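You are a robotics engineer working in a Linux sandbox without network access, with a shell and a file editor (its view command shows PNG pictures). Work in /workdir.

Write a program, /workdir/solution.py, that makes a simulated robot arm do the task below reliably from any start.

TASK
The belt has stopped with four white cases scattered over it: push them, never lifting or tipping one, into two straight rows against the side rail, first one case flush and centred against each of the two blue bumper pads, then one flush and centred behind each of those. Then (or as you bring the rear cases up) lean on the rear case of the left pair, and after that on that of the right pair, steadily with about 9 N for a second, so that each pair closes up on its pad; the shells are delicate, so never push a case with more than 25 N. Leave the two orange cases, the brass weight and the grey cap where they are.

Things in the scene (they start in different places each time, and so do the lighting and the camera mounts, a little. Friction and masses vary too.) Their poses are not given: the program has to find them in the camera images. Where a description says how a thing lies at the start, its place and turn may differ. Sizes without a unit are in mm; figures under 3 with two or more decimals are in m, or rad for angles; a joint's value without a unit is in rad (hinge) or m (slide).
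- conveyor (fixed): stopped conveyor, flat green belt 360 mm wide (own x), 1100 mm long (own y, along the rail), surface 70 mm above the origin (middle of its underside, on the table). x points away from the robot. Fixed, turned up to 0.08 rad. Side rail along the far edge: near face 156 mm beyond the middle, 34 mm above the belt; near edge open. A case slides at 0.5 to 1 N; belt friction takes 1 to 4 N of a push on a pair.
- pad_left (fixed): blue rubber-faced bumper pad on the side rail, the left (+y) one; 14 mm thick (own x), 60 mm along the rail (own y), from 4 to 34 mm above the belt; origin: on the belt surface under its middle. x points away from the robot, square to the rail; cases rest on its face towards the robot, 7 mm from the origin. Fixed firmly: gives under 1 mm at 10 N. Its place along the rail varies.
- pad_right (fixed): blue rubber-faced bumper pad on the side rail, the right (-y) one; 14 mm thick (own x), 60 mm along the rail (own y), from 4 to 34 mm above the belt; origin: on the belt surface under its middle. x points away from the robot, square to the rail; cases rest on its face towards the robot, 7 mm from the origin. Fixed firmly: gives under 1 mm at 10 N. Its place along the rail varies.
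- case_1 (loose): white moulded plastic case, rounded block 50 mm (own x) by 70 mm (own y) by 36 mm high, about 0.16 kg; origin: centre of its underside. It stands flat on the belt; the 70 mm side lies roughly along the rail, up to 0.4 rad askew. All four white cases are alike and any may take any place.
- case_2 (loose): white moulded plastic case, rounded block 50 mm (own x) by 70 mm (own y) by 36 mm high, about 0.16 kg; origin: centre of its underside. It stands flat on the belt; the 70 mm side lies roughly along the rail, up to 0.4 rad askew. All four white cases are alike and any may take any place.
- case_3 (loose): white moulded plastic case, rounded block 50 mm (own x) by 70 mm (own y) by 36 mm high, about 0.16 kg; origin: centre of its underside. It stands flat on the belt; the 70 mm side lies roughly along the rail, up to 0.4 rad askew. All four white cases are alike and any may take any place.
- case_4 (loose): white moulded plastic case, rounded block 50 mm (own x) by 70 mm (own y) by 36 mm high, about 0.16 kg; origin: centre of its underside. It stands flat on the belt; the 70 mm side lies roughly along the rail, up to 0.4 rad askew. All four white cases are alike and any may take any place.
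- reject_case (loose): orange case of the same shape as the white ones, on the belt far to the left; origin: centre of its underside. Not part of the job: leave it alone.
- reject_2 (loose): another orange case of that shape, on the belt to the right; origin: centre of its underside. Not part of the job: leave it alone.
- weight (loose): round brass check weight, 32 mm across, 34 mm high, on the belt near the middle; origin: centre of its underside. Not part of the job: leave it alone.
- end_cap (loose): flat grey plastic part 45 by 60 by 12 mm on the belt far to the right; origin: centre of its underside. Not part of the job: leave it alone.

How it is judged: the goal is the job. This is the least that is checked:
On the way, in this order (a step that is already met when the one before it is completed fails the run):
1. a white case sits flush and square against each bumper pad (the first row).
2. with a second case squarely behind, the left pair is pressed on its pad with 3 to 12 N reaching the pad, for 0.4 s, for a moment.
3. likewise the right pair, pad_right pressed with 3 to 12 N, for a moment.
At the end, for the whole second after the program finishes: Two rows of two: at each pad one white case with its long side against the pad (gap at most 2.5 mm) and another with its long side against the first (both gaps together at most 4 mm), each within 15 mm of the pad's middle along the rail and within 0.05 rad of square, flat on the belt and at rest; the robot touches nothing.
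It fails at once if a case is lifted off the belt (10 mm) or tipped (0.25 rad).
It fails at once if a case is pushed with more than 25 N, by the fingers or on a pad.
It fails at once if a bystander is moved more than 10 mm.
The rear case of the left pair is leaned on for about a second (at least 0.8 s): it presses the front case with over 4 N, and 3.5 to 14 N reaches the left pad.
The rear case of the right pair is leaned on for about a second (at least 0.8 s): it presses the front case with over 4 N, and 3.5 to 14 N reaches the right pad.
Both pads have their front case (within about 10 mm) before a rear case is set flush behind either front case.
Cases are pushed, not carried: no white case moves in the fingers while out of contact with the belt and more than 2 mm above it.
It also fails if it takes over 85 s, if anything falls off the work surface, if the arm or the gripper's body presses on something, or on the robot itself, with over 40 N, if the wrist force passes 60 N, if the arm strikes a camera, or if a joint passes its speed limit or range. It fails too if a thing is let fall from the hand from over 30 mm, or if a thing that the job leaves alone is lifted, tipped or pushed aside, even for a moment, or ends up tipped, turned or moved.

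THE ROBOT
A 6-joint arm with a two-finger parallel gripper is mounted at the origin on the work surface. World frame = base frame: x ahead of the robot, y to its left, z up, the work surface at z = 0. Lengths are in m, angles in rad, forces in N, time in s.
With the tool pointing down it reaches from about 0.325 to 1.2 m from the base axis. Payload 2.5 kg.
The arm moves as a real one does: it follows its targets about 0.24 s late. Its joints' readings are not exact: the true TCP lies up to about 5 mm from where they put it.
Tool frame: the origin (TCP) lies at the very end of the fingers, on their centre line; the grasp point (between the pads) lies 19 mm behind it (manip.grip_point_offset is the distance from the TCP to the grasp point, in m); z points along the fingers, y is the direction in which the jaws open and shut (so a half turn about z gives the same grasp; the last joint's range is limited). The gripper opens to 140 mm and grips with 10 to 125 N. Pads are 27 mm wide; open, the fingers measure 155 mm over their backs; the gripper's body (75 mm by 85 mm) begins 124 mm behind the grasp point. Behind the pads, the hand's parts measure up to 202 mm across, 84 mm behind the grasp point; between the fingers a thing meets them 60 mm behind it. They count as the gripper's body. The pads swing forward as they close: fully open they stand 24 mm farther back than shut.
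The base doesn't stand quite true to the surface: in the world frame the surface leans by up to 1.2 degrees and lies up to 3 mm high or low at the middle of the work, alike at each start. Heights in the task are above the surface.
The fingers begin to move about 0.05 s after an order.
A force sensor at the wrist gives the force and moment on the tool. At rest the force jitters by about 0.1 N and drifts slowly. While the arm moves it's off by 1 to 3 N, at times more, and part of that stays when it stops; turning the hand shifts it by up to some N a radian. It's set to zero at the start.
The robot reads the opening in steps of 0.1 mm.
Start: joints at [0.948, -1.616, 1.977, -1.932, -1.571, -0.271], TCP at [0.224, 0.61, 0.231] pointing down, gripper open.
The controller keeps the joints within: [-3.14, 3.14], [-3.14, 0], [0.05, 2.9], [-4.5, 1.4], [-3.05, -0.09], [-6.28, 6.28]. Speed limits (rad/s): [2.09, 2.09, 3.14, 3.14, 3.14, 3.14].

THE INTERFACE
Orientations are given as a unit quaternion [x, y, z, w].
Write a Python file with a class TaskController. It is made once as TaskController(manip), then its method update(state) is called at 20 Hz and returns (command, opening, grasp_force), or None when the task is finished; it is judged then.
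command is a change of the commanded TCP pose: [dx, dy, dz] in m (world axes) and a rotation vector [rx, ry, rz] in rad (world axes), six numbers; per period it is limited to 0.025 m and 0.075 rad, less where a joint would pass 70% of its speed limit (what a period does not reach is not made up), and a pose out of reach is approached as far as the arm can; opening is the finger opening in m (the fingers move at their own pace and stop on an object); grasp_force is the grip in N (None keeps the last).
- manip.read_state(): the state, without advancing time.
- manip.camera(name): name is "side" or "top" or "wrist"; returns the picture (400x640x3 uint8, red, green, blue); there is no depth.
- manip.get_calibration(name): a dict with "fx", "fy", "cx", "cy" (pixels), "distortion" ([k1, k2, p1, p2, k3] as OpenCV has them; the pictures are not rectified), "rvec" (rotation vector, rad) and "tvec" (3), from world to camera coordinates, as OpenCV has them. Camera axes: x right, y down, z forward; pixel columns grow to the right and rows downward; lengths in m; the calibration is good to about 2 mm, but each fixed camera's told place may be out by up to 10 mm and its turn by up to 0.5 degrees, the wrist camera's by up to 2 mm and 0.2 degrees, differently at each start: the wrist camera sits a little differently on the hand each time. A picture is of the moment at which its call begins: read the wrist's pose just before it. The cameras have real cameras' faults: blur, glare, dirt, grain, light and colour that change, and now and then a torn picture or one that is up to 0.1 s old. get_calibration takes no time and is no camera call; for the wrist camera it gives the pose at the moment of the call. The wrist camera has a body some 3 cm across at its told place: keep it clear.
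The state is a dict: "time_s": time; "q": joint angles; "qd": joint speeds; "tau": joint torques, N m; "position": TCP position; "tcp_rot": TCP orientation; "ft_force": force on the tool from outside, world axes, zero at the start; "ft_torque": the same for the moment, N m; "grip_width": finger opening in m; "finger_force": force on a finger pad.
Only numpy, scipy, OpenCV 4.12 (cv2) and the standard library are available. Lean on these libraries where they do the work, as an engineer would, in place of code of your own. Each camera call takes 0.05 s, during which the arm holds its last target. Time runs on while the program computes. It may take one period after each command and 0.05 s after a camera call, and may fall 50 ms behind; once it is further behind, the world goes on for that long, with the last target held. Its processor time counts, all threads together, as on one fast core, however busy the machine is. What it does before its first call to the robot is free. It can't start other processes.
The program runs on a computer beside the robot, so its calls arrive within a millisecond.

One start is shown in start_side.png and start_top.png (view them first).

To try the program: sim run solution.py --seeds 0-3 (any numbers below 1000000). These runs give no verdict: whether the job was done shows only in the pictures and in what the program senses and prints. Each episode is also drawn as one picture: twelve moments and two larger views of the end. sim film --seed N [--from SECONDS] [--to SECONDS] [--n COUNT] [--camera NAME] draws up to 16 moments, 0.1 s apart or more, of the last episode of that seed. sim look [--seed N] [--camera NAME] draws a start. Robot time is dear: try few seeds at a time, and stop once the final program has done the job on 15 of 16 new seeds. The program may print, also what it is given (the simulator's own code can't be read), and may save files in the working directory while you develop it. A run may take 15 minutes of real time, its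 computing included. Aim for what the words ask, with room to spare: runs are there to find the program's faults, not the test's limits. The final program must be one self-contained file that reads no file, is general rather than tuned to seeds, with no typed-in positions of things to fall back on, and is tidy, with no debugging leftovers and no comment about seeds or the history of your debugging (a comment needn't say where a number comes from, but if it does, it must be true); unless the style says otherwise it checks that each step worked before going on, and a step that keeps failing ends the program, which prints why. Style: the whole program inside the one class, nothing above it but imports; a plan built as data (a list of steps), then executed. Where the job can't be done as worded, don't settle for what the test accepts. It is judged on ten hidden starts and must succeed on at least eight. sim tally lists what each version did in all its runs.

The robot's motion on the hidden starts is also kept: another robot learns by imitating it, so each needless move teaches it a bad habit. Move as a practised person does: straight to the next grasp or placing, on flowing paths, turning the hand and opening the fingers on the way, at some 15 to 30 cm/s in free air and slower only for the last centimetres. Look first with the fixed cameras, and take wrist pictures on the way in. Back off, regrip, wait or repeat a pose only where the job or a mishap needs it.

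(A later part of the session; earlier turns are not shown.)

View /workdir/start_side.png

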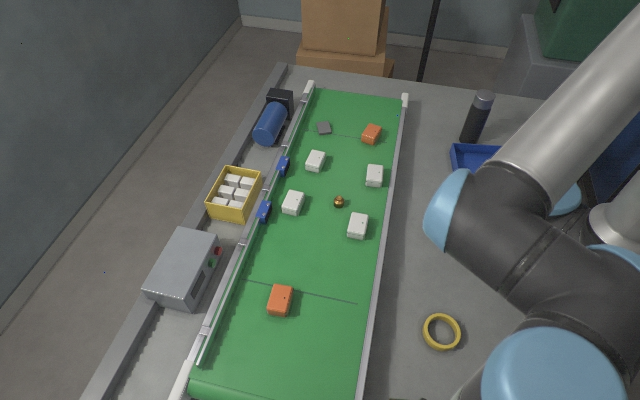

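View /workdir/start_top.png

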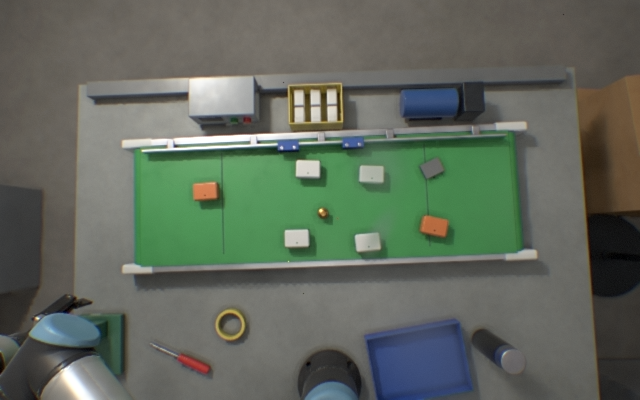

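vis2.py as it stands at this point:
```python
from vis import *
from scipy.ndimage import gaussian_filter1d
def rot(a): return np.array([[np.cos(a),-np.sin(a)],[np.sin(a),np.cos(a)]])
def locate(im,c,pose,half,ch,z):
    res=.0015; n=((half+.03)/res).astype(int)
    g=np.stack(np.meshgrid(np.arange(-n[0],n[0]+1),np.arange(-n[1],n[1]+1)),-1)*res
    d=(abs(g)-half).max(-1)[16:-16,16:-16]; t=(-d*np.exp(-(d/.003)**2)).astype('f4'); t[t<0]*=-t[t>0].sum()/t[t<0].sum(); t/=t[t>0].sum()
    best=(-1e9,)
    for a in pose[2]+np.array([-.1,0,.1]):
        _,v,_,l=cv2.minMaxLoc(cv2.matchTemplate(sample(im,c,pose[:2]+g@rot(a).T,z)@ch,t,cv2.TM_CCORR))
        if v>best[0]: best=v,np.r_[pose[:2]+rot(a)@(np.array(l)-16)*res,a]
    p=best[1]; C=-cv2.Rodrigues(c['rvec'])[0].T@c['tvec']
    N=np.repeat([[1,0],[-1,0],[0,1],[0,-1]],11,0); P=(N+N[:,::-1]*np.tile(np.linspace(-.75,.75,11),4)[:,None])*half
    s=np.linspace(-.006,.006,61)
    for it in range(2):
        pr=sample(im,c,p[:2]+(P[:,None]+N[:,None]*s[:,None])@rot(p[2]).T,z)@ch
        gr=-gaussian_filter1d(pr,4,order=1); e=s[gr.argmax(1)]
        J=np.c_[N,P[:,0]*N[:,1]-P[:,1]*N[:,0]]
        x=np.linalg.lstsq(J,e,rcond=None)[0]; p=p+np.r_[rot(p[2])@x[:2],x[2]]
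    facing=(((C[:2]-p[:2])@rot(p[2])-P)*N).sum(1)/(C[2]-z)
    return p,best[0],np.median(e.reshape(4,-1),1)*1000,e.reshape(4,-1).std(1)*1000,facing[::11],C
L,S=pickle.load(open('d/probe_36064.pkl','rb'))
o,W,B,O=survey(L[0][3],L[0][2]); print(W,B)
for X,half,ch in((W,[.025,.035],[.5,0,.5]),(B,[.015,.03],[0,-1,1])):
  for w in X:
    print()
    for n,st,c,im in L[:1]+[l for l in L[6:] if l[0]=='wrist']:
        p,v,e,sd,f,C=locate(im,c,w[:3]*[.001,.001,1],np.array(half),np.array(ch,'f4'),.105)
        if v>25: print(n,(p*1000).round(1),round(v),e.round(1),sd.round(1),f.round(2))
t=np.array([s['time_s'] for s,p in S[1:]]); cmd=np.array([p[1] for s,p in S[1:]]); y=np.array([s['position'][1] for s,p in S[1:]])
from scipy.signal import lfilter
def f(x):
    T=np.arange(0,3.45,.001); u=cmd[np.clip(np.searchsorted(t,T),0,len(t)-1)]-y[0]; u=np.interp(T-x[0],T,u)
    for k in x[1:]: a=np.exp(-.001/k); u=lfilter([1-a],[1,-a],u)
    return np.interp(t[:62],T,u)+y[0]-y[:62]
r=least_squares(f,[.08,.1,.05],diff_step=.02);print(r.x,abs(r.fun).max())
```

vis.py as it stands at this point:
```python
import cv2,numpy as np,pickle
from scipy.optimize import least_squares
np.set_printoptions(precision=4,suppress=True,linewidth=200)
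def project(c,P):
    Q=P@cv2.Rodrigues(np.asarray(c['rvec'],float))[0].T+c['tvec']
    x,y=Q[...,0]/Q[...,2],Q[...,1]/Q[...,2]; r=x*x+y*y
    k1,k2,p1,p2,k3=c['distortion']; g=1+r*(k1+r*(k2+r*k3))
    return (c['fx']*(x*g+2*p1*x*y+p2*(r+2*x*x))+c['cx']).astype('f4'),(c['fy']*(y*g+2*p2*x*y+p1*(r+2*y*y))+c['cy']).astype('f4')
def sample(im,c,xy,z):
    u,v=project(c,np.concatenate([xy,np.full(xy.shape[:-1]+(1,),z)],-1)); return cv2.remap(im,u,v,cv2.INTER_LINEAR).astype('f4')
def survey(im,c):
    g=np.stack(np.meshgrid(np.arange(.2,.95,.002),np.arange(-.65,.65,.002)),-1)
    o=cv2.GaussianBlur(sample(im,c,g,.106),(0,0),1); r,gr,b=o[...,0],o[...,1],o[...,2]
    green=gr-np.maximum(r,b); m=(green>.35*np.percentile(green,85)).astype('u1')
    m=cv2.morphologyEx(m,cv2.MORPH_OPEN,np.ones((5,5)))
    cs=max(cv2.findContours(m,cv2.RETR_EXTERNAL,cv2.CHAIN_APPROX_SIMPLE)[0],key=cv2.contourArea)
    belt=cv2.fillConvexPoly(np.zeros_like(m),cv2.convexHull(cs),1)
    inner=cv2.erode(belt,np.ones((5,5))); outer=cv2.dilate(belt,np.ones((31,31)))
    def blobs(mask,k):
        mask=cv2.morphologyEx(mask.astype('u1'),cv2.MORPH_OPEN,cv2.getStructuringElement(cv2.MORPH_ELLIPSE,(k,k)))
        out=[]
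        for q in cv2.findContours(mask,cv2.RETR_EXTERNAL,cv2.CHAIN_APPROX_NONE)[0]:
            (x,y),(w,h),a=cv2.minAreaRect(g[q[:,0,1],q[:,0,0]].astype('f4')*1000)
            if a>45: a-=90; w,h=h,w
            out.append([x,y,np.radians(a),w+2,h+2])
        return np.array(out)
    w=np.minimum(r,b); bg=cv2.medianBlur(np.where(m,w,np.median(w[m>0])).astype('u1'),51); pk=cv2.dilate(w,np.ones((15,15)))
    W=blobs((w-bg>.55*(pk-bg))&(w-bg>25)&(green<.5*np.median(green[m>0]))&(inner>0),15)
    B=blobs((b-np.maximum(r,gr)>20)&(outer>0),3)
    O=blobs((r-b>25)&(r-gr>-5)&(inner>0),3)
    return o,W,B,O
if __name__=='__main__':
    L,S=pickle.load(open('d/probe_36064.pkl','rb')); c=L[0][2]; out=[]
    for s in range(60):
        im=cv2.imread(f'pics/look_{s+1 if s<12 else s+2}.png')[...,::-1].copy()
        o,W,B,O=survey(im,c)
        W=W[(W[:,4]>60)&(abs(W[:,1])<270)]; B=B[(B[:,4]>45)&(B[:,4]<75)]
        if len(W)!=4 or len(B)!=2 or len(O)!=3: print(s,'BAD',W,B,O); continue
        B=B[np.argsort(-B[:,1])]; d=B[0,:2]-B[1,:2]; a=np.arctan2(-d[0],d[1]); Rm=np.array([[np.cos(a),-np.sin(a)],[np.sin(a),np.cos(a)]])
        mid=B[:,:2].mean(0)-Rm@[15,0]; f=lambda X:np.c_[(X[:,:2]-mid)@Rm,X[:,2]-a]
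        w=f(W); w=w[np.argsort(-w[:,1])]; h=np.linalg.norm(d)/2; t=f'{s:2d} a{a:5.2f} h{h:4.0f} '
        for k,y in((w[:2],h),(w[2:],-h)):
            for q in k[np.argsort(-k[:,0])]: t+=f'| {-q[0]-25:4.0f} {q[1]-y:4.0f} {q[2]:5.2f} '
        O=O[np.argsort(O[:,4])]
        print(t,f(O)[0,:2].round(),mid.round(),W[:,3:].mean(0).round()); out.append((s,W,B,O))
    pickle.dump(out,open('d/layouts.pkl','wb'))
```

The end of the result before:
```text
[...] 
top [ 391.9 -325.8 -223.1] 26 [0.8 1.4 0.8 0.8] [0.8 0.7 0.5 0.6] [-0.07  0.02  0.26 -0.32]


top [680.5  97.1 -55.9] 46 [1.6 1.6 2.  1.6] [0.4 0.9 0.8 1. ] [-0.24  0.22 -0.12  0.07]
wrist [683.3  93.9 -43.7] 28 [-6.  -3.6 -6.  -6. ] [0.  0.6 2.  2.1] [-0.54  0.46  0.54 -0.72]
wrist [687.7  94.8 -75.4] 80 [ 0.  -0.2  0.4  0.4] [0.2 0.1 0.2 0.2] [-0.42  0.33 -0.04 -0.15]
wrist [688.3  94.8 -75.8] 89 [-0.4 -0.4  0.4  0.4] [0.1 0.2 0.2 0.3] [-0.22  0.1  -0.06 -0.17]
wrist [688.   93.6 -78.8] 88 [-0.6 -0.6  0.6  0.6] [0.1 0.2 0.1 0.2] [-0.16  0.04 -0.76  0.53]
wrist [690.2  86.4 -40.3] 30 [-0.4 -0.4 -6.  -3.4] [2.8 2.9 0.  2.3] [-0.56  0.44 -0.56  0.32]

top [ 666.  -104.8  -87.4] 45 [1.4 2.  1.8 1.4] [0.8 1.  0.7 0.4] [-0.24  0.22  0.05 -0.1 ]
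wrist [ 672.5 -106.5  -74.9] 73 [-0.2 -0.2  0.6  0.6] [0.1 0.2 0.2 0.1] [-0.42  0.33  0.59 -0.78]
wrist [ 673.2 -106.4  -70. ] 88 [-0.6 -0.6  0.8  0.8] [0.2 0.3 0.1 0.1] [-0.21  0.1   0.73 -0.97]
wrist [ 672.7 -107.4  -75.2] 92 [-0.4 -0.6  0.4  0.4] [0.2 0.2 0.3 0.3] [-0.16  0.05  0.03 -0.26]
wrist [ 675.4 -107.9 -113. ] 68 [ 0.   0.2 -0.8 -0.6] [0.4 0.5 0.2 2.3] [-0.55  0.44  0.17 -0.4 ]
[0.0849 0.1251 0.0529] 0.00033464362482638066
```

```bash
cd /workdir; cat > solution.py <<'E'
import itertools

import cv2
import numpy as np
from scipy.linalg import block_diag
from scipy.ndimage import gaussian_filter1d
from scipy.spatial.transform import Rotation


class TaskController:
    """Pushes four cases into two rows at the bumper pads and leans on each pair.

    Nothing is gripped. Two spread fingertips steer a case from behind along a
    curve on which it cannot slip; a case too far aside for that first gets a
    push on its short side. The top camera finds the layout and wrist pictures
    refine it on the way. Poses are (x, y, yaw) in the world frame; the hand's
    has its height as a fourth number, and at yaw 0 its camera faces the rail.
    """

    class Failure(Exception):
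        """The job cannot go on; the message says why."""

    PERIOD = 0.05
    TIME_LIMIT = 80.0
    TRIES = 5                                   # pushes allowed for one case

    # Sizes (half length in own x and y) and heights.
    BELT_Z = 0.070
    CASE = np.array([0.025, 0.035])
    PAD = np.array([0.015, 0.031])              # the blue plate on top of a pad
    PAD_FACE = 0.015                            # middle of the plate to the rubber face
    PAD_THICKNESS = 0.014
    FINGER_WIDTH, FINGER_THICKNESS = 0.027, 0.0075
    PUSH_HEIGHT, TRAVEL_HEIGHT = 0.017, 0.060   # fingertips above the belt

    # Outline in a picture: half size, height above the belt, RGB weights that show it up.
    LOOKS = {"case": (CASE - 0.0007, 0.034, np.float32([0.5, 0, 0.5])),
             "pad": (PAD, 0.038, np.float32([0, -1, 1]))}

    # Pushing.
    FINGER_FRICTION = 0.55                      # sideways share of a push that is relied on
    FRICTION_RADIUS = 0.036                     # lever of the belt's friction about a case's middle
    RUN_IN = 0.007                              # straight last stretch of a push
    STOP_SHORT = 0.002                          # the part of it that is felt out by force
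    AIR_SPEED, PUSH_SPEED, CREEP_SPEED, TURN_SPEED = 0.27, 0.10, 0.005, 1.0
    SEAT_FORCE, LEAN_FORCE, BUMP_FORCE = 2.5, 9.0, 7.0
    LEAN_TIME = 1.1
    STIFFNESS = 15000.0                         # N/m of arm, cases and pad together

    # ------------------------------------------------------------------ plan

    def __init__(self, manip):
        self.manip = manip
        self.state = None
        self.hand = None                        # commanded pose
        self.opening = None
        self.away = np.zeros(2)                 # direction in which to leave the last case
        self.kinds, self.sizes = [], None       # of the things on the map
        self.mean = self.cov = None             # their poses, then the belt's height error
        self.pads, self.cases = {}, {}          # map indices by side and by (side, row)
        self.last_pose, self.velocity = None, np.zeros(4)
        self.picture_time, self.picture_place = 0.0, None
        self.plan = [
            (self.survey,),
            (self.place, "right", "front"),
            (self.place, "left", "front"),
            (self.place, "left", "rear"),
            (self.lean, "left"),
            (self.place, "right", "rear"),
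            (self.lean, "right"),
            (self.withdraw,),
            (self.inspect,),
        ]
        self.commands = self.execute()

    def update(self, state):
        pose = self.hand_pose(state)
        if self.state is None:
            self.hand, self.opening = pose, state["grip_width"]
        else:
            elapsed = max(state["time_s"] - self.state["time_s"], self.PERIOD)
            self.velocity = (pose - self.hand_pose(self.state)) / elapsed
        self.state = state
        return next(self.commands, None)

    def execute(self):
        try:
            for step, *arguments in self.plan:
                yield from step(*arguments)
        except self.Failure as reason:
            print(f"Stopped at '{' '.join([step.__name__, *arguments])}': {reason}")
            if self.away.any():
                yield from self.withdraw()
        else:
            print("Both pairs are lined up and were pressed.")

    # ----------------------------------------------------------------- steps

    def survey(self):
        """Map the belt with the top camera and give each case its place."""
        for _ in range(self.TRIES):
            image = np.sort([self.manip.camera("top") for _ in range(3)], axis=0)[1]
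            cases, pads, others = self.find_things(image, self.manip.get_calibration("top"))
            if len(cases) == 4 and len(pads) == 2:
                self.start_map(cases, pads, others)
                yield self.command(self.hand)
                return
            yield self.command(self.hand)
        raise self.Failure(f"saw {len(cases)} white cases and {len(pads)} pads, not 4 and 2")

    def place(self, side, row):
        """Push a case home; done when it is both felt and seen to be there."""
        case = self.cases[side, row]
        for _ in range(self.TRIES):
            push = self.plan_push(side, row)
            trouble = yield from self.approach(case, push)
            trouble = trouble or (yield from self.slide(side, row, push))
            if not trouble and push["end"] is not None:
                trouble = "the case is not lined up with its pad"
                continue
            trouble = trouble or (yield from self.seat())
            trouble = trouble or (yield from self.check([(side, row)]))
            if not trouble:
                return
            print(f"The {side} {row} case needs another push: {trouble}")
        raise self.Failure(trouble)

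    def lean(self, side):
        """Carry on from seating the rear case: build up the force and hold it."""
        start = steady_since = self.state["time_s"]
        while self.state["time_s"] - steady_since < self.LEAN_TIME:
            error = self.LEAN_FORCE - self.push_force()
            if abs(error) > 1.5:
                steady_since = self.state["time_s"]
            if self.state["time_s"] - start > 8.0 or error < -self.LEAN_FORCE:
                raise self.Failure(f"the force on the {side} pair does not settle")
            speed = np.clip(1.6 * error / self.STIFFNESS, -self.CREEP_SPEED, self.CREEP_SPEED)
            yield self.advance(speed * self.PERIOD)

    def withdraw(self):
        """Ease off the last case and rise clear."""
        start, away = self.hand.copy(), self.away
        self.away = np.zeros(2)
        for t in np.arange(1, 19) * self.PERIOD:
            yield self.command(self.lift_off(start, away, t))

    def inspect(self):
        trouble = yield from self.check(list(self.cases), slack=1.6)
        if trouble:
            raise self.Failure(trouble)

    def check(self, places, slack=1.0):
        """Look at cases that should be home; return what is wrong, if anything."""
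        limits = slack * np.array([0.0025, 0.007, 0.045])
        for _ in range(4):
            seen = self.look()
            errors = {p: self.relative(self.slot(*p), self.poses[self.cases[p]]) for p in places}
            places = [p for p in places
                      if self.cases[p] not in seen or (abs(errors[p]) > limits).any()]
            if not places:
                return None
            yield self.command(self.hand)
        name, (x, y, yaw) = " ".join(places[0]), errors[places[0]]
        if self.cases[places[0]] not in seen:
            return f"the {name} case is not seen at its place"
        return f"the {name} case is {-1e3 * x:.1f} mm short, {1e3 * y:.1f} mm aside, {yaw:.2f} rad askew"

    # ---------------------------------------------------------------- motion

    def command(self, target):
        """The command towards a hand pose, small enough to be carried out in full."""
        step = target - self.hand
        step = step / max(1.0, np.linalg.norm(step[[0, 1, 3]]) / 0.022, abs(step[2]) / 0.06)
        self.hand = self.hand + step
        return np.array([step[0], step[1], step[3], 0, 0, step[2]]), self.opening, 10.0

    def advance(self, distance):
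        return self.command(self.hand - np.r_[self.away * distance, 0, 0])

    def push_force(self):
        return (np.asarray(self.state["ft_force"])[:2] - self.force_zero) @ self.away

    def lift_off(self, start, away, t):
        """Hand pose t seconds into backing off a case and rising above it."""
        rise = max(self.belt_z + self.TRAVEL_HEIGHT - start[3], 0.0)
        return start + np.r_[0.006 * away * self.ease(t / 0.25), 0, rise * self.ease((t - 0.15) / 0.4)]

    def approach(self, case, push):
        """One arc up, across and down to the start of a push, looking on the way."""
        start, away, grip = self.hand.copy(), self.away, push["grip"]
        goal, _ = self.landing(case, grip)
        wait = 0.4 if start[3] < self.belt_z + self.TRAVEL_HEIGHT - 0.01 else 0.0
        ramp = 0.45
        duration = ramp + max(np.linalg.norm(goal[:2] - start[:2]) / self.AIR_SPEED,
                              abs(goal[2] - start[2]) / self.TURN_SPEED, ramp)
        t, sightings, force = 0.0, 0, None
        descent = wait + duration - 0.1
        while t < descent + 0.55:
            t += self.PERIOD
            if t > wait + 0.25:
                self.opening = grip["opening"]
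            if max(wait + 0.2, descent - 1.2) < t < descent + 0.3 and self.picture_due():
                sightings += case in self.look()
            landing, room = self.landing(case, grip)
            goal = goal + 0.5 * (landing - goal)
            if t > descent:
                force = self.state["ft_force"][2] if force is None else force
                if self.state["ft_force"][2] - force > self.BUMP_FORCE:
                    yield from self.recoil(np.array([0, 0, 0, 0.005]))
                    return "the fingers met something on the way down"
                if t < descent + 0.2 and (room < 0.0015 or not sightings):
                    self.away = np.zeros(2)
                    yield from self.search(case)
                    return "no room for the fingers" if sightings else "it was not where expected"
            lifted = self.lift_off(start, away, t)
            above = np.r_[goal, self.belt_z + self.TRAVEL_HEIGHT]
            target = lifted + (above - lifted) * self.cruise(t - wait, duration, ramp)
            target[3] -= (self.TRAVEL_HEIGHT - self.PUSH_HEIGHT) * self.ease((t - descent) / 0.6)
            yield self.command(target)
        return None

    def slide(self, side, row, push):
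        """Push a case along its curve: to the push's end, or else to just short of home."""
        case, grip, homing = self.cases[side, row], push["grip"], push["end"] is None
        start, slot = self.poses[case].copy(), self.slot(side, row)
        path = self.curve(start, self.entry(start, slot) if homing else push["end"], push["bow"], 30)[0]
        if homing:
            rest = -self.relative(slot, path[-1])[0] - self.STOP_SHORT
            path = np.vstack([path, self.compose(path[-1], np.array([rest, 0, 0]))])
        track = np.vstack([self.hand[:3], self.compose(path, grip["hand"])])
        along = np.r_[0, np.cumsum(np.linalg.norm(np.diff(track, axis=0) * [1, 1, 0.08], axis=1))]
        ramp = 0.5
        duration = ramp + max(along[-1] / self.PUSH_SPEED, ramp)
        in_hand = self.relative(grip["hand"], np.zeros(3))
        self.force_zero = np.array(self.state["ft_force"][:2])
        shift, trouble = np.zeros(3), None
        for t in np.arange(self.PERIOD, duration + self.PERIOD, self.PERIOD):
            done = self.cruise(t, duration, ramp)
            heading = self.hand[2] + in_hand[2] + grip["direction"]
            self.away = -np.array([np.cos(heading), np.sin(heading)])
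            if self.push_force() > self.BUMP_FORCE:
                yield from self.recoil(np.r_[0.002 * self.away, 0, 0])
                trouble = "it met something on the way"
                break
            if homing:
                if 0.3 < duration - t < 0.9 and self.picture_due():
                    self.look(skip=case)
                shift += 0.4 * (self.slot(side, row) - slot - shift)
            pose = [np.interp(done * along[-1], along, column) for column in track.T]
            yield self.command(np.r_[pose + done * shift, self.belt_z + self.PUSH_HEIGHT])
        self.moved(case, self.compose(self.hand[:3], in_hand))
        return trouble

    def seat(self):
        """Creep on until the case is felt to stop against what is ahead of it."""
        for _ in range(int(0.012 / (self.CREEP_SPEED * self.PERIOD))):
            if self.push_force() > self.SEAT_FORCE and np.linalg.norm(self.velocity[:2]) < 0.012:
                lead = (self.hand_pose(self.state) - self.hand)[:2] @ self.away
                yield self.advance(-0.8 * lead)
                return None
            yield self.advance(self.CREEP_SPEED * self.PERIOD)
        return "it met nothing at its place"

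    def recoil(self, offset):
        """Take back the motion that the arm has not made yet, and a little more."""
        target = self.hand_pose(self.state) + offset
        for _ in range(4):
            yield self.command(target)

    def search(self, case):
        """Find a case again from a standstill, over a wider range of turns."""
        for turn in (0, 0, 0, 0.25, -0.25, 0.5, -0.5):
            yield self.command(self.hand)
            pose = self.poses[case].copy()
            self.moved(case, pose + [0, 0, turn], spread=3.0)
            if case in self.look():
                return
            self.moved(case, pose)
        raise self.Failure("the wrist camera cannot find the case")

    @staticmethod
    def ease(u):
        return 0.5 - 0.5 * np.cos(np.pi * np.clip(u, 0, 1))

    @staticmethod
    def cruise(t, duration, ramp):
        """Share of a move done at time t, with smooth ramps about a steady speed."""
        def run(s):
            u = np.clip(s, 0, ramp)
            return (u - ramp / np.pi * np.sin(np.pi * u / ramp)) / 2 + max(s - ramp, 0)
        return (run(t) - run(t - duration + ramp)) / (duration - ramp)

    # -------------------------------------------------------- planning a push

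    def slot(self, side, row):
        """The pose in which a case is home."""
        x, y = (self.poses[self.pads["left"]] - self.poses[self.pads["right"]])[:2]
        pad = np.r_[self.poses[self.pads[side], :2], np.arctan2(-x, y)]
        depth = self.PAD_FACE + self.CASE[0] * (1 if row == "front" else 3)
        return self.compose(pad, np.array([-depth, 0, 0]))

    def entry(self, poses, slot):
        """Where the curve from each pose joins the straight run into the slot."""
        local = self.relative(slot, poses)
        x = np.maximum(local[..., 0] + 0.001, -self.RUN_IN)
        y = np.clip(local[..., 1], -0.004, 0.004) * (local[..., 0] > -2 * self.RUN_IN)
        return self.compose(slot, np.stack([x, y, np.zeros_like(x)], axis=-1))

    def grips(self, direction, turn, openings):
        """Ways to set the fingers to the face that a push in this direction acts on.

        The direction and the hand's turn are relative to the case.
        """
        depth, width = abs(self.rotate(self.CASE, direction))
        grips = []
        for opening, offset in itertools.product(openings, (0, 0.008, -0.008, 0.016, -0.016)):
            size = np.array([self.FINGER_WIDTH / 2, opening / 2 + self.FINGER_THICKNESS])
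            reach, span = abs(self.rotate(size, turn - direction))
            if abs(offset) + span < width - 0.003:
                place = self.rotate(np.array([-depth - reach, offset]), direction)
                grips.append(dict(direction=direction, opening=opening, offset=offset, span=span,
                                  depth=depth, size=size, hand=np.r_[place, turn]))
        return grips

    def plan_push(self, side, row):
        """The next push: straight home (end None), or to a pose from which that is safer."""
        if self.state["time_s"] > self.TIME_LIMIT:
            raise self.Failure("out of time")
        case, slot = self.cases[side, row], self.slot(side, row)
        start = self.poses[case].copy()
        forks = self.grips(0, 0, (0.044, 0.028, 0.012))

        def homing(poses, bows):
            starts = np.repeat(poses, len(bows), axis=0)
            costs = self.rate(case, starts, self.entry(starts, slot), np.tile(bows, len(poses)), forks)
            return costs.reshape(len(poses), len(bows), len(forks))

        bows = np.linspace(-0.5, 0.5, 21)
        costs = homing(start[None], bows)[0]
        bow, grip = np.unravel_index(costs.argmin(), costs.shape)
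        best, push = costs.min(), dict(grip=forks[grip], bow=bows[bow], end=None)

        aside = abs(self.relative(slot, start)[1])
        lengths = np.r_[aside * np.array([0.6, 0.8, 1.0]) + 0.001, 0.015, 0.03, 0.05]
        length, drift, turn = np.array(list(itertools.product(
            lengths, (-0.25, 0, 0.25), (-0.3, -0.15, 0, 0.15, 0.3)))).T
        square = np.pi / 2
        for direction, hand_turn in ((square, 0), (-square, 0), (0, square)):
            extra = 2.0 + 2.0 * hand_turn
            if best < extra + 1.0:
                break
            blades = self.grips(direction, hand_turn, (0.002,))
            angle = direction + drift + turn / 2
            ends = self.compose(start, np.c_[length * np.cos(angle), length * np.sin(angle), turn])
            costs = extra + self.rate(case, np.tile(start, (len(ends), 1)), ends, 0 * turn, blades)
            useful = costs.min(axis=1) < best
            if useful.any():
                costs[useful] += homing(ends[useful], bows[4:-4:3]).min(axis=(1, 2))[:, None]
            if costs.min() < best:
                end, grip = np.unravel_index(costs.argmin(), costs.shape)
                best, push = costs.min(), dict(grip=blades[grip], bow=0.0, end=ends[end])
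        if not np.isfinite(best):
            raise self.Failure("no push can reach the place without touching something else")
        push["cost"] = best
        return push

    def curve(self, start, end, bow, count):
        """Poses along a push that keeps one direction in the case's own frame.

        The yaw goes from start to end and swings out by `bow` half way. Also
        returns that direction, the length and the yaw's rate along the way.
        """
        u = np.linspace(0, 1, count)
        turn, bow = (end - start)[..., 2:], np.asarray(bow)[..., None]
        yaw = start[..., 2:] + turn * u + 4 * bow * u * (1 - u)
        steps = np.exp(0.5j * (yaw[..., 1:] + yaw[..., :-1])) / (count - 1)
        trace = np.insert(np.cumsum(steps, axis=-1), 0, 0, axis=-1)
        motion = ((end - start)[..., :2] @ [1, 1j]) / trace[..., -1]
        points = (start[..., :2] @ [1, 1j])[..., None] + motion[..., None] * trace
        path = np.stack([points.real, points.imag, yaw], axis=-1)
        return path, np.angle(motion), abs(motion), turn + 4 * bow * (1 - 2 * u)

    def rate(self, case, starts, ends, bows, grips):
        """Cost of each push with each grip; infinite if it would slip or hit something."""
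        path, direction, length, turning = self.curve(starts, ends, bows, 8)
        offset, span, hand, size = (np.array([grip[key] for grip in grips])
                                    for key in ("offset", "span", "hand", "size"))
        # The force must stay in the friction cone and its line between the outer contacts.
        slant = np.tan(np.clip(direction - grips[0]["direction"], -1.5, 1.5))[:, None]
        bend = turning[:, [0, -1]] / np.maximum(length, 0.012)[:, None]
        line = -(self.FRICTION_RADIUS ** 2 * bend + (grips[0]["depth"] + 0.005) * slant)
        strain = np.maximum(abs(line[..., None] - offset).max(axis=1) / (span - 0.002),
                            abs(slant) / self.FINGER_FRICTION)
        costs = (0.5 * strain + 20 * np.maximum(strain - 0.7, 0) ** 2 + 0.01 / span
                 + 20 * abs(offset) + 5 * length[:, None])
        costs[strain > 1.1] = np.inf

        def crowding(room, least):
            return np.where(room < least, np.inf, (np.maximum(0.007 - room, 0) / 0.0025) ** 2)

        live = np.isfinite(costs).any(axis=1)
        room = self.clearance(path[live], self.CASE, case)
        least = np.minimum(room[:, 0] - 0.002, 0.003)
        costs[live] += crowding(room.min(axis=1), least).sum(axis=-1)[:, None]
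        i, j = np.nonzero(np.isfinite(costs))
        fingers = self.compose(path[i, 1::2], hand[j, None])
        room = self.clearance(fingers, size[j, None], case).min(axis=(1, 2))
        gaps = self.landings(case, starts[i], hand[j], size[j], grips[0]["direction"])[1]
        costs[i, j] += crowding(np.minimum(room, gaps.max(axis=1)), 0.003)
        return costs

    def landings(self, case, poses, hands, sizes, direction):
        """Hand poses a little off a case's face, and the room the fingers have at each."""
        gaps = np.array([0.008, 0.0065, 0.005, 0.004, 0.003])
        back = gaps[:, None] * [np.cos(direction), np.sin(direction), 0]
        spots = self.compose(poses[..., None, :], hands[..., None, :] - back)
        return spots, np.minimum(self.clearance(spots, sizes[..., None, :], case).min(axis=-1), gaps)

    def landing(self, case, grip):
        spots, room = self.landings(case, self.poses[case], grip["hand"], grip["size"], grip["direction"])
        return spots[room.argmax()], room.max()

    def clearance(self, poses, size, case):
        """Separating-axis gaps from rectangles to the rail and to all things but one case."""
        pad_face = self.compose(self.slot("left", "front"), np.array([self.CASE[0], 0, 0]))
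        rail = self.compose(pad_face, np.array([self.PAD_THICKNESS + 0.05, 0, 0]))
        others = np.vstack([np.delete(self.poses, case, axis=0), rail])
        p, q = np.vstack([np.delete(self.sizes, case, axis=0), [0.05, 1.0]]).T
        x, y, yaw = np.moveaxis(self.relative(poses[..., None, :], others), -1, 0)
        a, b, cos, sin = size[..., :1], size[..., 1:], np.cos(yaw), np.sin(yaw)
        c, s = abs(cos), abs(sin)
        return np.maximum.reduce([abs(x) - a - p * c - q * s,
                                  abs(y) - b - p * s - q * c,
                                  abs(x * cos + y * sin) - p - a * c - b * s,
                                  abs(y * cos - x * sin) - q - a * s - b * c])

    # --------------------------------------------------- map (a Kalman filter)

    @property
    def poses(self):
        return self.mean[:-1].reshape(-1, 3)

    @property
    def belt_z(self):
        return self.BELT_Z + self.mean[-1]

    def start_map(self, cases, pads, others):
        self.kinds = ["case"] * 4 + ["pad"] * 2
        self.sizes = np.array([self.CASE] * 4 + [self.PAD] * 2 + [size for _, size in others])
        self.mean = np.r_[np.ravel(cases + pads + [pose for pose, _ in others]), 0.0]
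        self.pads = dict(zip(("right", "left"), 4 + np.argsort(self.poses[4:6, 1])))
        local = self.relative(self.slot("left", "front"), self.poses[:4])
        for side, pair in zip(("right", "left"), np.argsort(local[:, 1]).reshape(2, 2)):
            self.cases[side, "rear"], self.cases[side, "front"] = pair[np.argsort(local[pair, 0])]
        # The top camera's errors shift, turn and scale the whole layout together.
        x, y = (self.poses[:, :2] - self.poses[:6, :2].mean(axis=0)).T
        self.cov = np.diag(np.r_[np.tile([0.001, 0.001, 0.025], len(x)), 0.004] ** 2)
        self.loosen(0.01)
        for mode in (np.c_[-y, x, np.ones_like(x)], np.c_[x, y, np.zeros_like(x)]):
            self.cov[:-1, :-1] += 0.008 ** 2 * np.outer(mode, mode)

    def loosen(self, shift):
        """Allow for a shift of the whole map."""
        count = len(self.poses)
        self.cov[:-1, :-1] += np.tile(np.diag([shift ** 2, shift ** 2, 0]), (count, count))

    def moved(self, case, pose, spread=1.0):
        """Replace what is known of a case by a rough pose."""
        rows = slice(3 * case, 3 * case + 3)
        self.mean[rows] = pose
        self.cov[rows, :] = self.cov[:, rows] = 0
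        self.cov[rows, rows] = np.diag(spread * np.array([0.005, 0.005, 0.08])) ** 2

    def picture_due(self):
        return self.state["time_s"] - self.picture_time > 0.27

    def look(self, skip=None):
        """Refine the map with a wrist picture; return the things seen in it."""
        hand = self.hand_pose(self.manip.read_state())
        camera = self.manip.get_calibration("wrist")
        image = self.manip.camera("wrist")
        eye = -Rotation.from_rotvec(camera["rvec"]).inv().apply(camera["tvec"])
        clear = self.clear_view(image, camera, hand)
        if self.picture_place is not None:      # the arm's own error changes from place to place
            self.loosen(0.002 * np.sqrt(np.linalg.norm(eye - self.picture_place)))
        self.picture_time, self.picture_place = self.state["time_s"], eye

        seen, rows = [], []
        for index, kind in enumerate(self.kinds):
            z = self.BELT_Z + self.LOOKS[kind][1]
            slope = (eye[:2] - self.poses[index, :2]) / (eye[2] - z)
            model = np.eye(3, len(self.mean), 3 * index)
            model[:2, -1] = -slope
            expected = model @ self.mean
            found = None if index == skip else self.locate(image, camera, kind, expected, clear)
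            if found is None:
                continue
            noise = np.diag((1 + 3 * np.linalg.norm(slope)) * np.array([0.0005, 0.0005, 0.01])) ** 2
            swing = self.velocity[2] * self.rotate(expected[:2] - hand[:2], np.pi / 2)
            stale = 0.04 * (self.velocity[:3] + np.r_[swing, 0])    # the picture may be old
            error = found - expected
            doubt = model @ self.cov @ model.T + noise + np.outer(stale, stale)
            if error @ np.linalg.solve(doubt, error) < 20:
                seen.append(index)
                rows.append((model, error, noise, stale))
            elif kind == "case":                # a torn picture, or it has moved: the next one tells
                self.moved(index, self.poses[index].copy())
        if seen:
            models, errors, noises, stales = zip(*rows)
            model, stale = np.vstack(models), np.hstack(stales)
            doubt = model @ self.cov @ model.T + block_diag(*noises) + np.outer(stale, stale)
            gain = np.linalg.solve(doubt, model @ self.cov).T
            self.mean += gain @ np.hstack(errors)
            self.cov -= gain @ doubt @ gain.T
        return seen

    # ---------------------------------------------------------------- vision

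    def find_things(self, image, camera):
        """Poses of the white cases and the pads, and (pose, size) of all else on the belt."""
        cell = 0.0025
        grid = np.stack(np.meshgrid(np.arange(0.2, 0.95, cell), np.arange(-0.7, 0.7, cell)), axis=-1)
        view = self.sample(image, camera, grid, self.BELT_Z + self.LOOKS["case"][1])
        red, green, blue = cv2.split(cv2.GaussianBlur(view, (0, 0), 0.8))

        def disc(size):
            return cv2.getStructuringElement(cv2.MORPH_ELLIPSE, (size, size))

        def outlines(mask, smallest):
            mask = cv2.morphologyEx(np.uint8(mask), cv2.MORPH_OPEN, disc(smallest))
            return cv2.findContours(mask, cv2.RETR_EXTERNAL, cv2.CHAIN_APPROX_SIMPLE)[0]

        def boxes(mask, smallest):
            for outline in outlines(mask, smallest):
                middle, size, angle = cv2.minAreaRect(outline)
                if angle > 45:
                    size, angle = size[::-1], angle - 90
                yield (np.r_[grid[0, 0] + cell * np.array(middle), np.radians(angle)],
                       cell * (np.array(size) + 1) / 2)

        def fitted(kind, mask, smallest):
            poses = [self.locate(image, camera, kind, pose) for pose, size in boxes(mask, smallest)
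                     if abs(size - self.LOOKS[kind][0]).max() < 0.008]
            return [pose for pose in poses if pose is not None]

        greenness, whiteness = green - np.maximum(red, blue), np.minimum(red, blue)
        bare = greenness > 0.35 * np.percentile(greenness, 85)
        patches = outlines(bare, 5)
        if not patches:
            return [], [], []
        belt = cv2.fillConvexPoly(np.zeros(bare.shape, np.uint8),
                                  cv2.convexHull(max(patches, key=cv2.contourArea)), 1)

        def belt_level(channel):
            return np.float32(cv2.medianBlur(np.uint8(np.where(bare, channel, np.median(channel[bare]))), 41))

        thing = (greenness < 0.5 * belt_level(greenness)) & (cv2.erode(belt, disc(3)) > 0)
        lift = whiteness - belt_level(whiteness)
        white = thing & (lift > np.maximum(0.55 * cv2.dilate(lift, disc(13)), 20))
        cases = fitted("case", white & (green > belt_level(green)), 13)
        blueness = blue - np.maximum(red, green)
        pads = fitted("pad", (blueness > np.maximum(0.4 * cv2.dilate(blueness, disc(13)), 12))
                      & (cv2.dilate(belt, np.ones((31, 31))) > 0), 3)

        for pose in cases:
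            thing &= (abs(self.rotate(grid - pose[:2], -pose[2])) > self.CASE + 0.007).any(axis=-1)
        others = [(pose, np.maximum(size, 0.016) + 0.002)
                  for pose, size in boxes(thing & (cv2.erode(belt, disc(7)) > 0), 7)
                  if all(self.relative(pad, pose)[0] < -0.02 for pad in pads)]
        return cases, pads, others

    def locate(self, image, camera, kind, guess, clear=None):
        """Fit the outline of a case or pad near a guessed pose; None if it is not there."""
        size, height, colour = self.LOOKS[kind]

        def read(picture, pose, points):
            return self.sample(picture, camera, pose[:2] + self.rotate(points, pose[2]), self.BELT_Z + height)

        normals = np.repeat([[1, 0], [-1, 0], [0, 1], [0, -1]], 11, axis=0)
        rim = size * (normals + normals[:, ::-1] * np.tile(np.linspace(-0.75, 0.75, 11), 4)[:, None])

        def visible(pose):
            if clear is None:
                return np.ones(len(rim), bool)
            return read(clear, pose, (rim + 0.003 * normals)[None])[0] > 0

        if visible(guess).mean() < 0.65:
            return None

        # Coarsely: slide a template, light inside the rim and dark outside, over the picture.
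        cell, reach = 0.002, 14
        axes = [cell * np.arange(-n, n + 1) for n in (size / cell).astype(int) + 4 + reach]
        grid = np.stack(np.meshgrid(*axes), axis=-1)
        outside = (abs(grid) - size).max(axis=-1)[reach:-reach, reach:-reach]
        template = np.float32(-outside * np.exp(-(outside / 0.0035) ** 2))
        template /= np.where(template > 0, template[template > 0].sum(), -template[template < 0].sum())
        matches = []
        for turn in (-0.12, 0, 0.12):
            pose = guess + [0, 0, turn]
            scores = cv2.matchTemplate(read(image, pose, grid) @ colour, template, cv2.TM_CCORR)
            _, score, _, spot = cv2.minMaxLoc(scores)
            matches.append((score, self.compose(pose, np.r_[cell * (np.array(spot) - reach), 0])))
        score, pose = max(matches, key=lambda match: match[0])
        if score < 10:
            return None

        # Finely: fit the rim to the steepest fall across it, discounting stray points.
        across = np.linspace(-0.005, 0.005, 51)
        jacobian = np.c_[normals, rim[:, 0] * normals[:, 1] - rim[:, 1] * normals[:, 0]]
        for _ in range(2):
            profiles = read(image, pose, rim[:, None] + normals[:, None] * across[:, None]) @ colour
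            fall = -gaussian_filter1d(profiles, 4, order=1, mode="nearest")
            edge, strength = across[fall.argmax(axis=1)], fall.max(axis=1)
            usable = visible(pose) & (strength > 0.25 * np.percentile(strength, 75))
            miss = edge
            for _ in range(4):
                weight = usable / np.hypot(1, miss / 0.0015)
                step = np.linalg.lstsq(jacobian * weight[:, None], edge * weight, rcond=None)[0]
                miss = edge - jacobian @ step
            pose = self.compose(pose, step)
        return pose if (usable & (abs(miss) < 0.0025)).mean() > 0.62 else None

    def clear_view(self, image, camera, hand):
        """Mask of the wrist picture that is 0 where the gripper hides the scene."""
        x, y = self.FINGER_WIDTH / 2, self.state["grip_width"] / 2 + self.FINGER_THICKNESS
        half = np.array([[x, y, 0], [x, y, 0.036], [x, y + 0.025, 0.052], [x, y + 0.055, 0.12],
                         [-0.05, y + 0.055, 0.12]])
        outline = np.vstack([half, half[::-1] * [1, -1, 1]])
        pixels = self.project(camera, hand[:2] + self.rotate(outline[:, :2], hand[2]), hand[3] + outline[:, 2:])
        return cv2.fillPoly(np.ones(image.shape[:2], np.uint8), [np.int32(pixels)], 0)

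    def sample(self, image, camera, points, z):
        """The picture's values at a grid of world points at height z."""
        return np.float32(cv2.remap(image, self.project(camera, points, z), None, cv2.INTER_LINEAR,
                                    borderMode=cv2.BORDER_REPLICATE if image.ndim == 3 else cv2.BORDER_CONSTANT))

    @staticmethod
    def project(camera, points, z):
        """Pixels of world points, as cv2.projectPoints gives them but without its costly Jacobian."""
        turn = cv2.Rodrigues(np.asarray(camera["rvec"], float))[0]
        rays = points @ turn[:, :2].T + z * turn[:, 2] + camera["tvec"]
        x, y = rays[..., 0] / rays[..., 2], rays[..., 1] / rays[..., 2]
        k1, k2, p1, p2, k3 = camera["distortion"]
        r = np.minimum(x * x + y * y, 3.0)
        radial = 1 + r * (k1 + r * (k2 + r * k3))
        u = camera["fx"] * (x * radial + 2 * p1 * x * y + p2 * (r + 2 * x * x)) + camera["cx"]
        v = camera["fy"] * (y * radial + 2 * p2 * x * y + p1 * (r + 2 * y * y)) + camera["cy"]
        return np.float32(np.stack([u, v], axis=-1))

    # -------------------------------------------------------------- geometry

    @staticmethod
    def hand_pose(state):
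        x, y, z = state["position"]
        ahead = Rotation.from_quat(state["tcp_rot"]).apply([1, 0, 0])
        return np.array([x, y, np.arctan2(ahead[1], ahead[0]), z])

    @staticmethod
    def rotate(points, angle):
        x, y, c, s = points[..., 0], points[..., 1], np.cos(angle), np.sin(angle)
        return np.stack([c * x - s * y, s * x + c * y], axis=-1)

    def compose(self, frame, local):
        """World pose of a pose given in a frame."""
        place = frame[..., :2] + self.rotate(local, frame[..., 2])
        return np.concatenate([place, frame[..., 2:] + local[..., 2:]], axis=-1)

    def relative(self, frame, pose):
        """A world pose as seen from a frame."""
        change = pose - frame
        return np.concatenate([self.rotate(change, -frame[..., 2]), change[..., 2:]], axis=-1)
E
cat > off.py <<'E'
import os; os.environ['OPENBLAS_NUM_THREADS']='1'
import numpy as np,cv2,pickle,time,sys
from solution import TaskController as T
np.set_printoptions(precision=3,suppress=True,linewidth=200)
c=pickle.load(open('d/probe_36064.pkl','rb'))[0][0][2]
def play(t):
    out='';mx=0;n=0
    for k in [('right','front'),('left','front'),('left','rear'),('right','rear')]:
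        out+=' |'
        for i in range(5):
            t0=time.process_time()
            try: p=t.plan_push(*k)
            except T.Failure: out+=' FAIL'; break
            mx=max(mx,time.process_time()-t0); g=p['grip']; n+=1
            out+=f" {'H' if p['end'] is None else 'S' if g['direction'] else 'BLADE'}{g['opening']*1e3:.0f}/{g['offset']*1e3:.0f} c{p.get('cost',0):.1f} r{t.landing(t.cases[k],g)[1]*1e3:.0f}"
            if p['end'] is None: break
            t.moved(t.cases[k],p['end'])
        t.moved(t.cases[k],t.slot(*k))
    return out,mx,n
if __name__=='__main__':
  N=0
  for s in range(60):
    im=cv2.imread(f'pics/look_{s+1 if s<12 else s+2}.png')[...,::-1].copy()
    t=T(None); t.state={'time_s':0}; t0=time.process_time(); a,b,o=t.find_things(im,c); dt=time.process_time()-t0
    if (len(a),len(b))!=(4,2): print(s,'BAD',a,b); continue
    t.start_map(a,b,o); out,mx,n=play(t); N+=n
    print(s,len(o),f'{dt:.2f} {mx:.2f}',out)
    if len(o)!=4: print(np.array([np.r_[p,q] for p,q in o]))
  print(N)
E
python3 off.py
```

```text
0 4 0.18 0.02  | S2/8 c3.7 r8 H44/0 c0.5 r8 | S2/0 c3.4 r8 H44/0 c0.5 r8 | H44/0 c2.0 r8 | H44/0 c1.5 r8
1 4 0.10 0.03  | S2/0 c3.7 r8 H44/0 c0.6 r8 | S2/0 c3.9 r8 H44/0 c0.9 r8 | H44/0 c1.2 r8 | H44/0 c1.1 r8
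2 4 0.14 0.01  | H44/0 c1.3 r8 | S2/-8 c3.9 r8 H44/0 c0.6 r8 | H44/0 c1.3 r8 | H44/0 c1.5 r8
3 4 0.13 0.01  | S2/0 c3.6 r8 H44/0 c0.7 r8 | H44/0 c1.2 r8 | H44/0 c1.2 r8 | H44/0 c1.4 r8
4 4 0.10 0.01  | H44/0 c1.5 r8 | S2/0 c3.7 r8 H44/0 c0.8 r8 | H44/0 c1.3 r8 | H44/0 c1.5 r8
5 BAD [array([0.543, 0.181, 0.489]), array([ 0.437,  0.169, -0.35 ]), array([ 0.505, -0.039, -0.179]), array([ 0.604, -0.041,  0.451])] [array([ 0.706,  0.133, -0.011]), array([ 0.7  , -0.045, -0.015]), array([ 0.575, -0.332, -0.282])]
6 4 0.09 0.01  | S2/8 c4.3 r8 H44/0 c0.8 r8 | H44/0 c1.1 r8 | H44/0 c1.3 r8 | H44/0 c1.2 r8
7 4 0.10 0.01  | S2/0 c3.8 r8 H44/0 c0.8 r8 | S2/0 c3.7 r8 H44/0 c0.8 r8 | H44/0 c1.6 r8 | H44/0 c1.3 r8
8 4 0.09 0.00  | H44/0 c1.9 r8 | H44/0 c2.6 r8 | H44/0 c1.0 r8 | H44/0 c1.6 r8
9 5 0.09 0.01  | S2/0 c3.6 r8 H44/0 c0.7 r8 | H44/0 c1.2 r8 | H44/0 c1.3 r8 | H44/0 c1.1 r8
[[ 0.389  0.481  0.     0.05   0.052]
 [ 0.514  0.417  0.322  0.032  0.046]
 [ 0.479 -0.017  0.     0.018  0.018]
 [ 0.436 -0.359  0.     0.032  0.045]
 [ 0.652 -0.437  0.499  0.026  0.036]]
10 4 0.09 0.00  | H44/0 c0.9 r8 | H44/0 c1.0 r8 | H44/0 c1.2 r8 | H44/0 c1.3 r8
11 5 0.09 0.00  | H12/-8 c2.1 r6 | H44/0 c0.9 r8 | H44/0 c1.4 r8 | H44/0 c1.0 r8
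[[ 0.553  0.322  0.588  0.036  0.043]
 [ 0.485  0.044  0.     0.018  0.018]
 [ 0.395 -0.321 -0.278  0.032  0.044]
 [ 0.567 -0.407  0.245  0.028  0.034]
 [ 0.338 -0.514  0.675  0.018  0.021]]
12 4 0.09 0.00  | H44/0 c1.0 r8 | H44/0 c1.6 r8 | H44/0 c2.2 r8 | H44/0 c1.7 r8
13 4 0.09 0.02  | H44/0 c1.3 r7 | H28/8 c3.5 r4 | H44/0 c1.2 r8 | H44/0 c1.3 r8
14 4 0.09 0.01  | H44/0 c1.1 r8 | H44/0 c3.1 r6 | H44/0 c1.2 r8 | H44/0 c1.6 r8
15 4 0.09 0.01  | H44/0 c1.1 r8 | S2/0 c4.0 r8 H44/0 c1.0 r8 | H44/0 c3.5 r8 | H44/0 c1.5 r8
16 5 0.09 0.01  | S2/0 c3.5 r8 H44/0 c0.6 r8 | H44/0 c2.3 r8 | H44/0 c1.3 r8 | H44/0 c1.2 r8
[[ 0.498  0.413  0.381  0.035  0.047]
 [ 0.45  -0.027  0.     0.018  0.021]
 [ 0.476 -0.272 -0.322  0.034  0.05 ]
 [ 0.578 -0.359 -0.367  0.027  0.036]
 [ 0.369 -0.521  0.     0.02   0.025]]
17 4 0.09 0.00  | H44/0 c1.0 r8 | H44/0 c1.1 r8 | H44/0 c1.2 r8 | H44/0 c1.3 r8
18 4 0.09 0.00  | H44/0 c1.6 r8 | H44/0 c1.5 r8 | H44/0 c1.6 r8 | H44/0 c1.4 r8
19 4 0.09 0.01  | S2/0 c3.5 r8 H44/0 c0.6 r8 | S2/0 c3.8 r8 H44/0 c0.8 r8 | H44/0 c1.2 r8 | H44/0 c1.5 r8
20 4 0.10 0.01  | S2/0 c3.9 r8 H44/0 c0.9 r8 | H44/0 c0.8 r8 | H44/0 c1.2 r8 | H44/0 c1.3 r8
21 4 0.10 0.02  | S2/0 c3.6 r8 H44/0 c0.7 r8 | S2/0 c3.7 r8 H44/0 c0.7 r8 | H44/0 c1.2 r8 | H44/0 c1.1 r8
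22 5 0.09 0.02  | S2/0 c3.8 r8 H44/0 c0.8 r8 | H44/0 c1.0 r8 | S2/0 c19.1 r8 H28/8 c1.8 r8 | H44/0 c1.5 r8
[[ 0.541  0.36   0.278  0.036  0.044]
 [ 0.36   0.091  0.     0.018  0.032]
 [ 0.488  0.005  0.785  0.019  0.018]
 [ 0.451 -0.344 -0.197  0.034  0.046]
 [ 0.63  -0.525  0.291  0.029  0.037]]
23 4 0.10 0.01  | H44/0 c3.1 r8 | H44/0 c0.8 r8 | H44/0 c1.1 r8 | H44/0 c1.2 r8
24 4 0.10 0.02  | S2/0 c3.7 r8 H44/0 c0.7 r8 | H44/0 c1.5 r8 | H44/0 c1.2 r8 | H44/0 c2.0 r8
25 4 0.10 0.00  | H44/0 c0.7 r8 | H44/0 c0.9 r8 | H44/0 c1.4 r8 | H44/0 c1.3 r8
26 BAD [array([ 0.409,  0.154, -0.214]), array([0.582, 0.058, 0.434]), array([ 0.594, -0.081, -0.062]), array([ 0.475, -0.127,  0.485]), array([ 0.455, -0.335, -0.518])] [array([ 0.69 ,  0.084, -0.002]), array([ 0.69 , -0.121, -0.022]), array([ 0.52 , -0.353, -0.593])]
27 4 0.10 0.01  | S2/0 c3.5 r8 H44/0 c0.6 r8 | H44/0 c1.1 r8 | H44/0 c2.8 r8 | H44/0 c1.4 r8
28 4 0.09 0.00  | H28/0 c1.1 r8 | H44/0 c0.7 r8 | H44/0 c1.1 r8 | H44/0 c1.7 r8
29 4 0.10 0.00  | H44/0 c1.0 r8 | H44/0 c1.5 r8 | H44/0 c1.5 r8 | H44/0 c1.4 r8
30 4 0.10 0.02  | S2/0 c3.9 r8 H44/0 c0.9 r8 | H44/0 c1.0 r8 | H44/0 c2.0 r8 | H44/0 c1.5 r8
31 4 0.10 0.02  | S2/0 c3.8 r8 H44/0 c0.8 r8 | S2/0 c3.7 r8 H44/0 c0.7 r8 | H44/0 c1.0 r8 | H44/0 c1.2 r8
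32 BAD [array([ 0.587,  0.153, -0.062]), array([ 0.444, -0.065, -0.143]), array([ 0.535, -0.142, -0.211])] [array([0.701, 0.136, 0.058]), array([ 0.698, -0.079, -0.019])]
33 4 0.10 0.00  | H44/0 c1.1 r8 | H44/0 c1.4 r8 | H44/0 c1.3 r8 | H44/0 c2.0 r8
34 4 0.10 0.00  | H44/0 c1.0 r8 | H44/0 c1.0 r8 | H44/0 c1.4 r8 | H44/0 c1.4 r8
35 4 0.09 0.02  | S2/0 c4.2 r8 H44/0 c0.9 r8 | S2/0 c3.7 r8 H44/0 c0.8 r8 | H44/0 c1.3 r8 | H44/0 c1.2 r8
36 4 0.10 0.01  | H44/0 c1.0 r8 | S2/0 c3.7 r8 H44/0 c0.7 r8 | S2/0 c4.1 r8 H44/0 c1.0 r8 | H44/0 c1.3 r8
37 5 0.10 0.01  | H44/0 c1.6 r8 | H44/0 c1.5 r8 | S2/0 c4.5 r8 H44/0 c1.2 r8 | H44/0 c1.6 r8
[[ 0.389  0.474  0.     0.052  0.082]
 [ 0.548  0.433 -0.245  0.035  0.054]
 [ 0.48  -0.022  0.     0.018  0.021]
 [ 0.466 -0.366  0.     0.032  0.047]
 [ 0.614 -0.421 -0.278  0.028  0.036]]
38 4 0.10 0.00  | H44/0 c1.1 r8 | H44/0 c0.9 r8 | H44/0 c1.5 r8 | H44/0 c1.3 r8
39 4 0.10 0.00  | H12/8 c1.7 r6 | H44/0 c1.1 r8 | H44/0 c1.0 r8 | H44/0 c1.2 r8
40 4 0.10 0.00  | H28/0 c2.8 r4 | H44/0 c0.9 r8 | H44/0 c1.1 r8 | H44/0 c1.1 r8
41 4 0.11 0.02  | H44/0 c1.1 r8 | S2/8 c3.9 r8 H44/0 c0.7 r8 | H44/0 c1.2 r8 | H44/0 c1.5 r8
42 4 0.11 0.01  | H44/0 c1.1 r8 | S2/-8 c3.9 r8 H44/0 c0.8 r8 | H44/0 c1.1 r8 | H44/0 c1.2 r8
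43 4 0.11 0.02  | S2/0 c3.7 r8 H44/0 c0.7 r8 | H44/0 c0.9 r8 | H44/0 c3.9 r8 | H44/0 c3.0 r8
44 4 0.10 0.00  | H44/0 c1.0 r8 | H44/0 c2.7 r4 | H44/0 c1.5 r8 | H44/0 c1.6 r8
45 4 0.11 0.00  | H44/0 c1.0 r8 | H44/0 c2.2 r8 | H44/0 c1.4 r8 | H44/0 c1.6 r8
46 4 0.15 0.04  | H12/0 c3.4 r4 | H44/0 c0.7 r8 | H44/0 c1.5 r8 | H44/0 c1.7 r8
47 4 0.13 0.00  | H44/0 c0.8 r8 | H44/0 c1.1 r8 | H44/0 c1.3 r8 | H44/0 c1.3 r8
48 4 0.13 0.00  | H44/0 c1.0 r8 | H44/0 c1.6 r8 | H44/0 c1.2 r8 | H44/0 c1.5 r8
49 4 0.14 0.03  | H12/-16 c2.2 r8 | H44/0 c0.8 r8 | H44/0 c1.2 r8 | H44/0 c3.5 r8
50 4 0.14 0.00  | H28/-8 c1.7 r8 | H44/0 c0.9 r8 | H44/0 c1.4 r8 | H44/0 c1.4 r8
51 4 0.14 0.02  | S2/0 c3.9 r8 H44/0 c0.9 r8 | H44/0 c1.1 r8 | H44/0 c1.4 r8 | H44/0 c1.3 r8
52 4 0.14 0.02  | S2/0 c3.9 r8 H44/0 c0.9 r8 | H44/0 c1.1 r8 | H44/0 c1.7 r8 | H44/0 c1.3 r8
53 5 0.14 0.00  | H44/0 c0.9 r8 | H44/0 c0.9 r8 | H44/0 c1.1 r8 | H44/0 c2.8 r8
[[ 0.483  0.486  0.464  0.035  0.047]
 [ 0.528  0.019  0.785  0.019  0.02 ]
 [ 0.443 -0.272  0.165  0.033  0.052]
 [ 0.634 -0.354 -0.709  0.035  0.027]
 [ 0.616 -0.459  0.062  0.052  0.029]]
54 4 0.14 0.00  | H28/8 c2.1 r8 | H44/0 c1.1 r8 | H44/0 c1.4 r8 | H44/0 c1.4 r8
55 4 0.14 0.02  | H44/0 c1.2 r8 | H44/0 c1.4 r8 | H44/0 c1.2 r8 | S2/0 c4.0 r8 H44/0 c1.0 r8
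56 4 0.14 0.04  | H44/0 c1.1 r8 | H44/0 c3.5 r3 | H44/0 c1.3 r8 | H44/0 c1.2 r8
57 4 0.13 0.02  | S2/0 c4.1 r8 H44/0 c1.1 r8 | S2/8 c4.1 r8 H44/0 c0.8 r8 | H44/0 c1.9 r8 | H44/0 c1.4 r8
58 4 0.15 0.03  | S2/0 c3.8 r8 H44/0 c0.9 r8 | S2/0 c3.7 r8 H44/0 c0.7 r8 | S2/0 c4.0 r8 H44/0 c1.1 r8 | H44/0 c1.1 r8
59 5 0.15 0.03  | S2/-8 c4.1 r8 H44/0 c0.9 r8 | H44/0 c1.1 r8 | S2/0 c11.4 r8 H12/16 c2.8 r8 | S2/0 c4.2 r8 H44/0 c1.4 r8
[[ 0.632  0.454 -0.507  0.037  0.051]
 [ 0.381  0.177  0.18   0.018  0.036]
 [ 0.496  0.02   0.     0.02   0.018]
 [ 0.421 -0.253 -0.464  0.036  0.046]
 [ 0.565 -0.385  0.245  0.03   0.036]]
272
```

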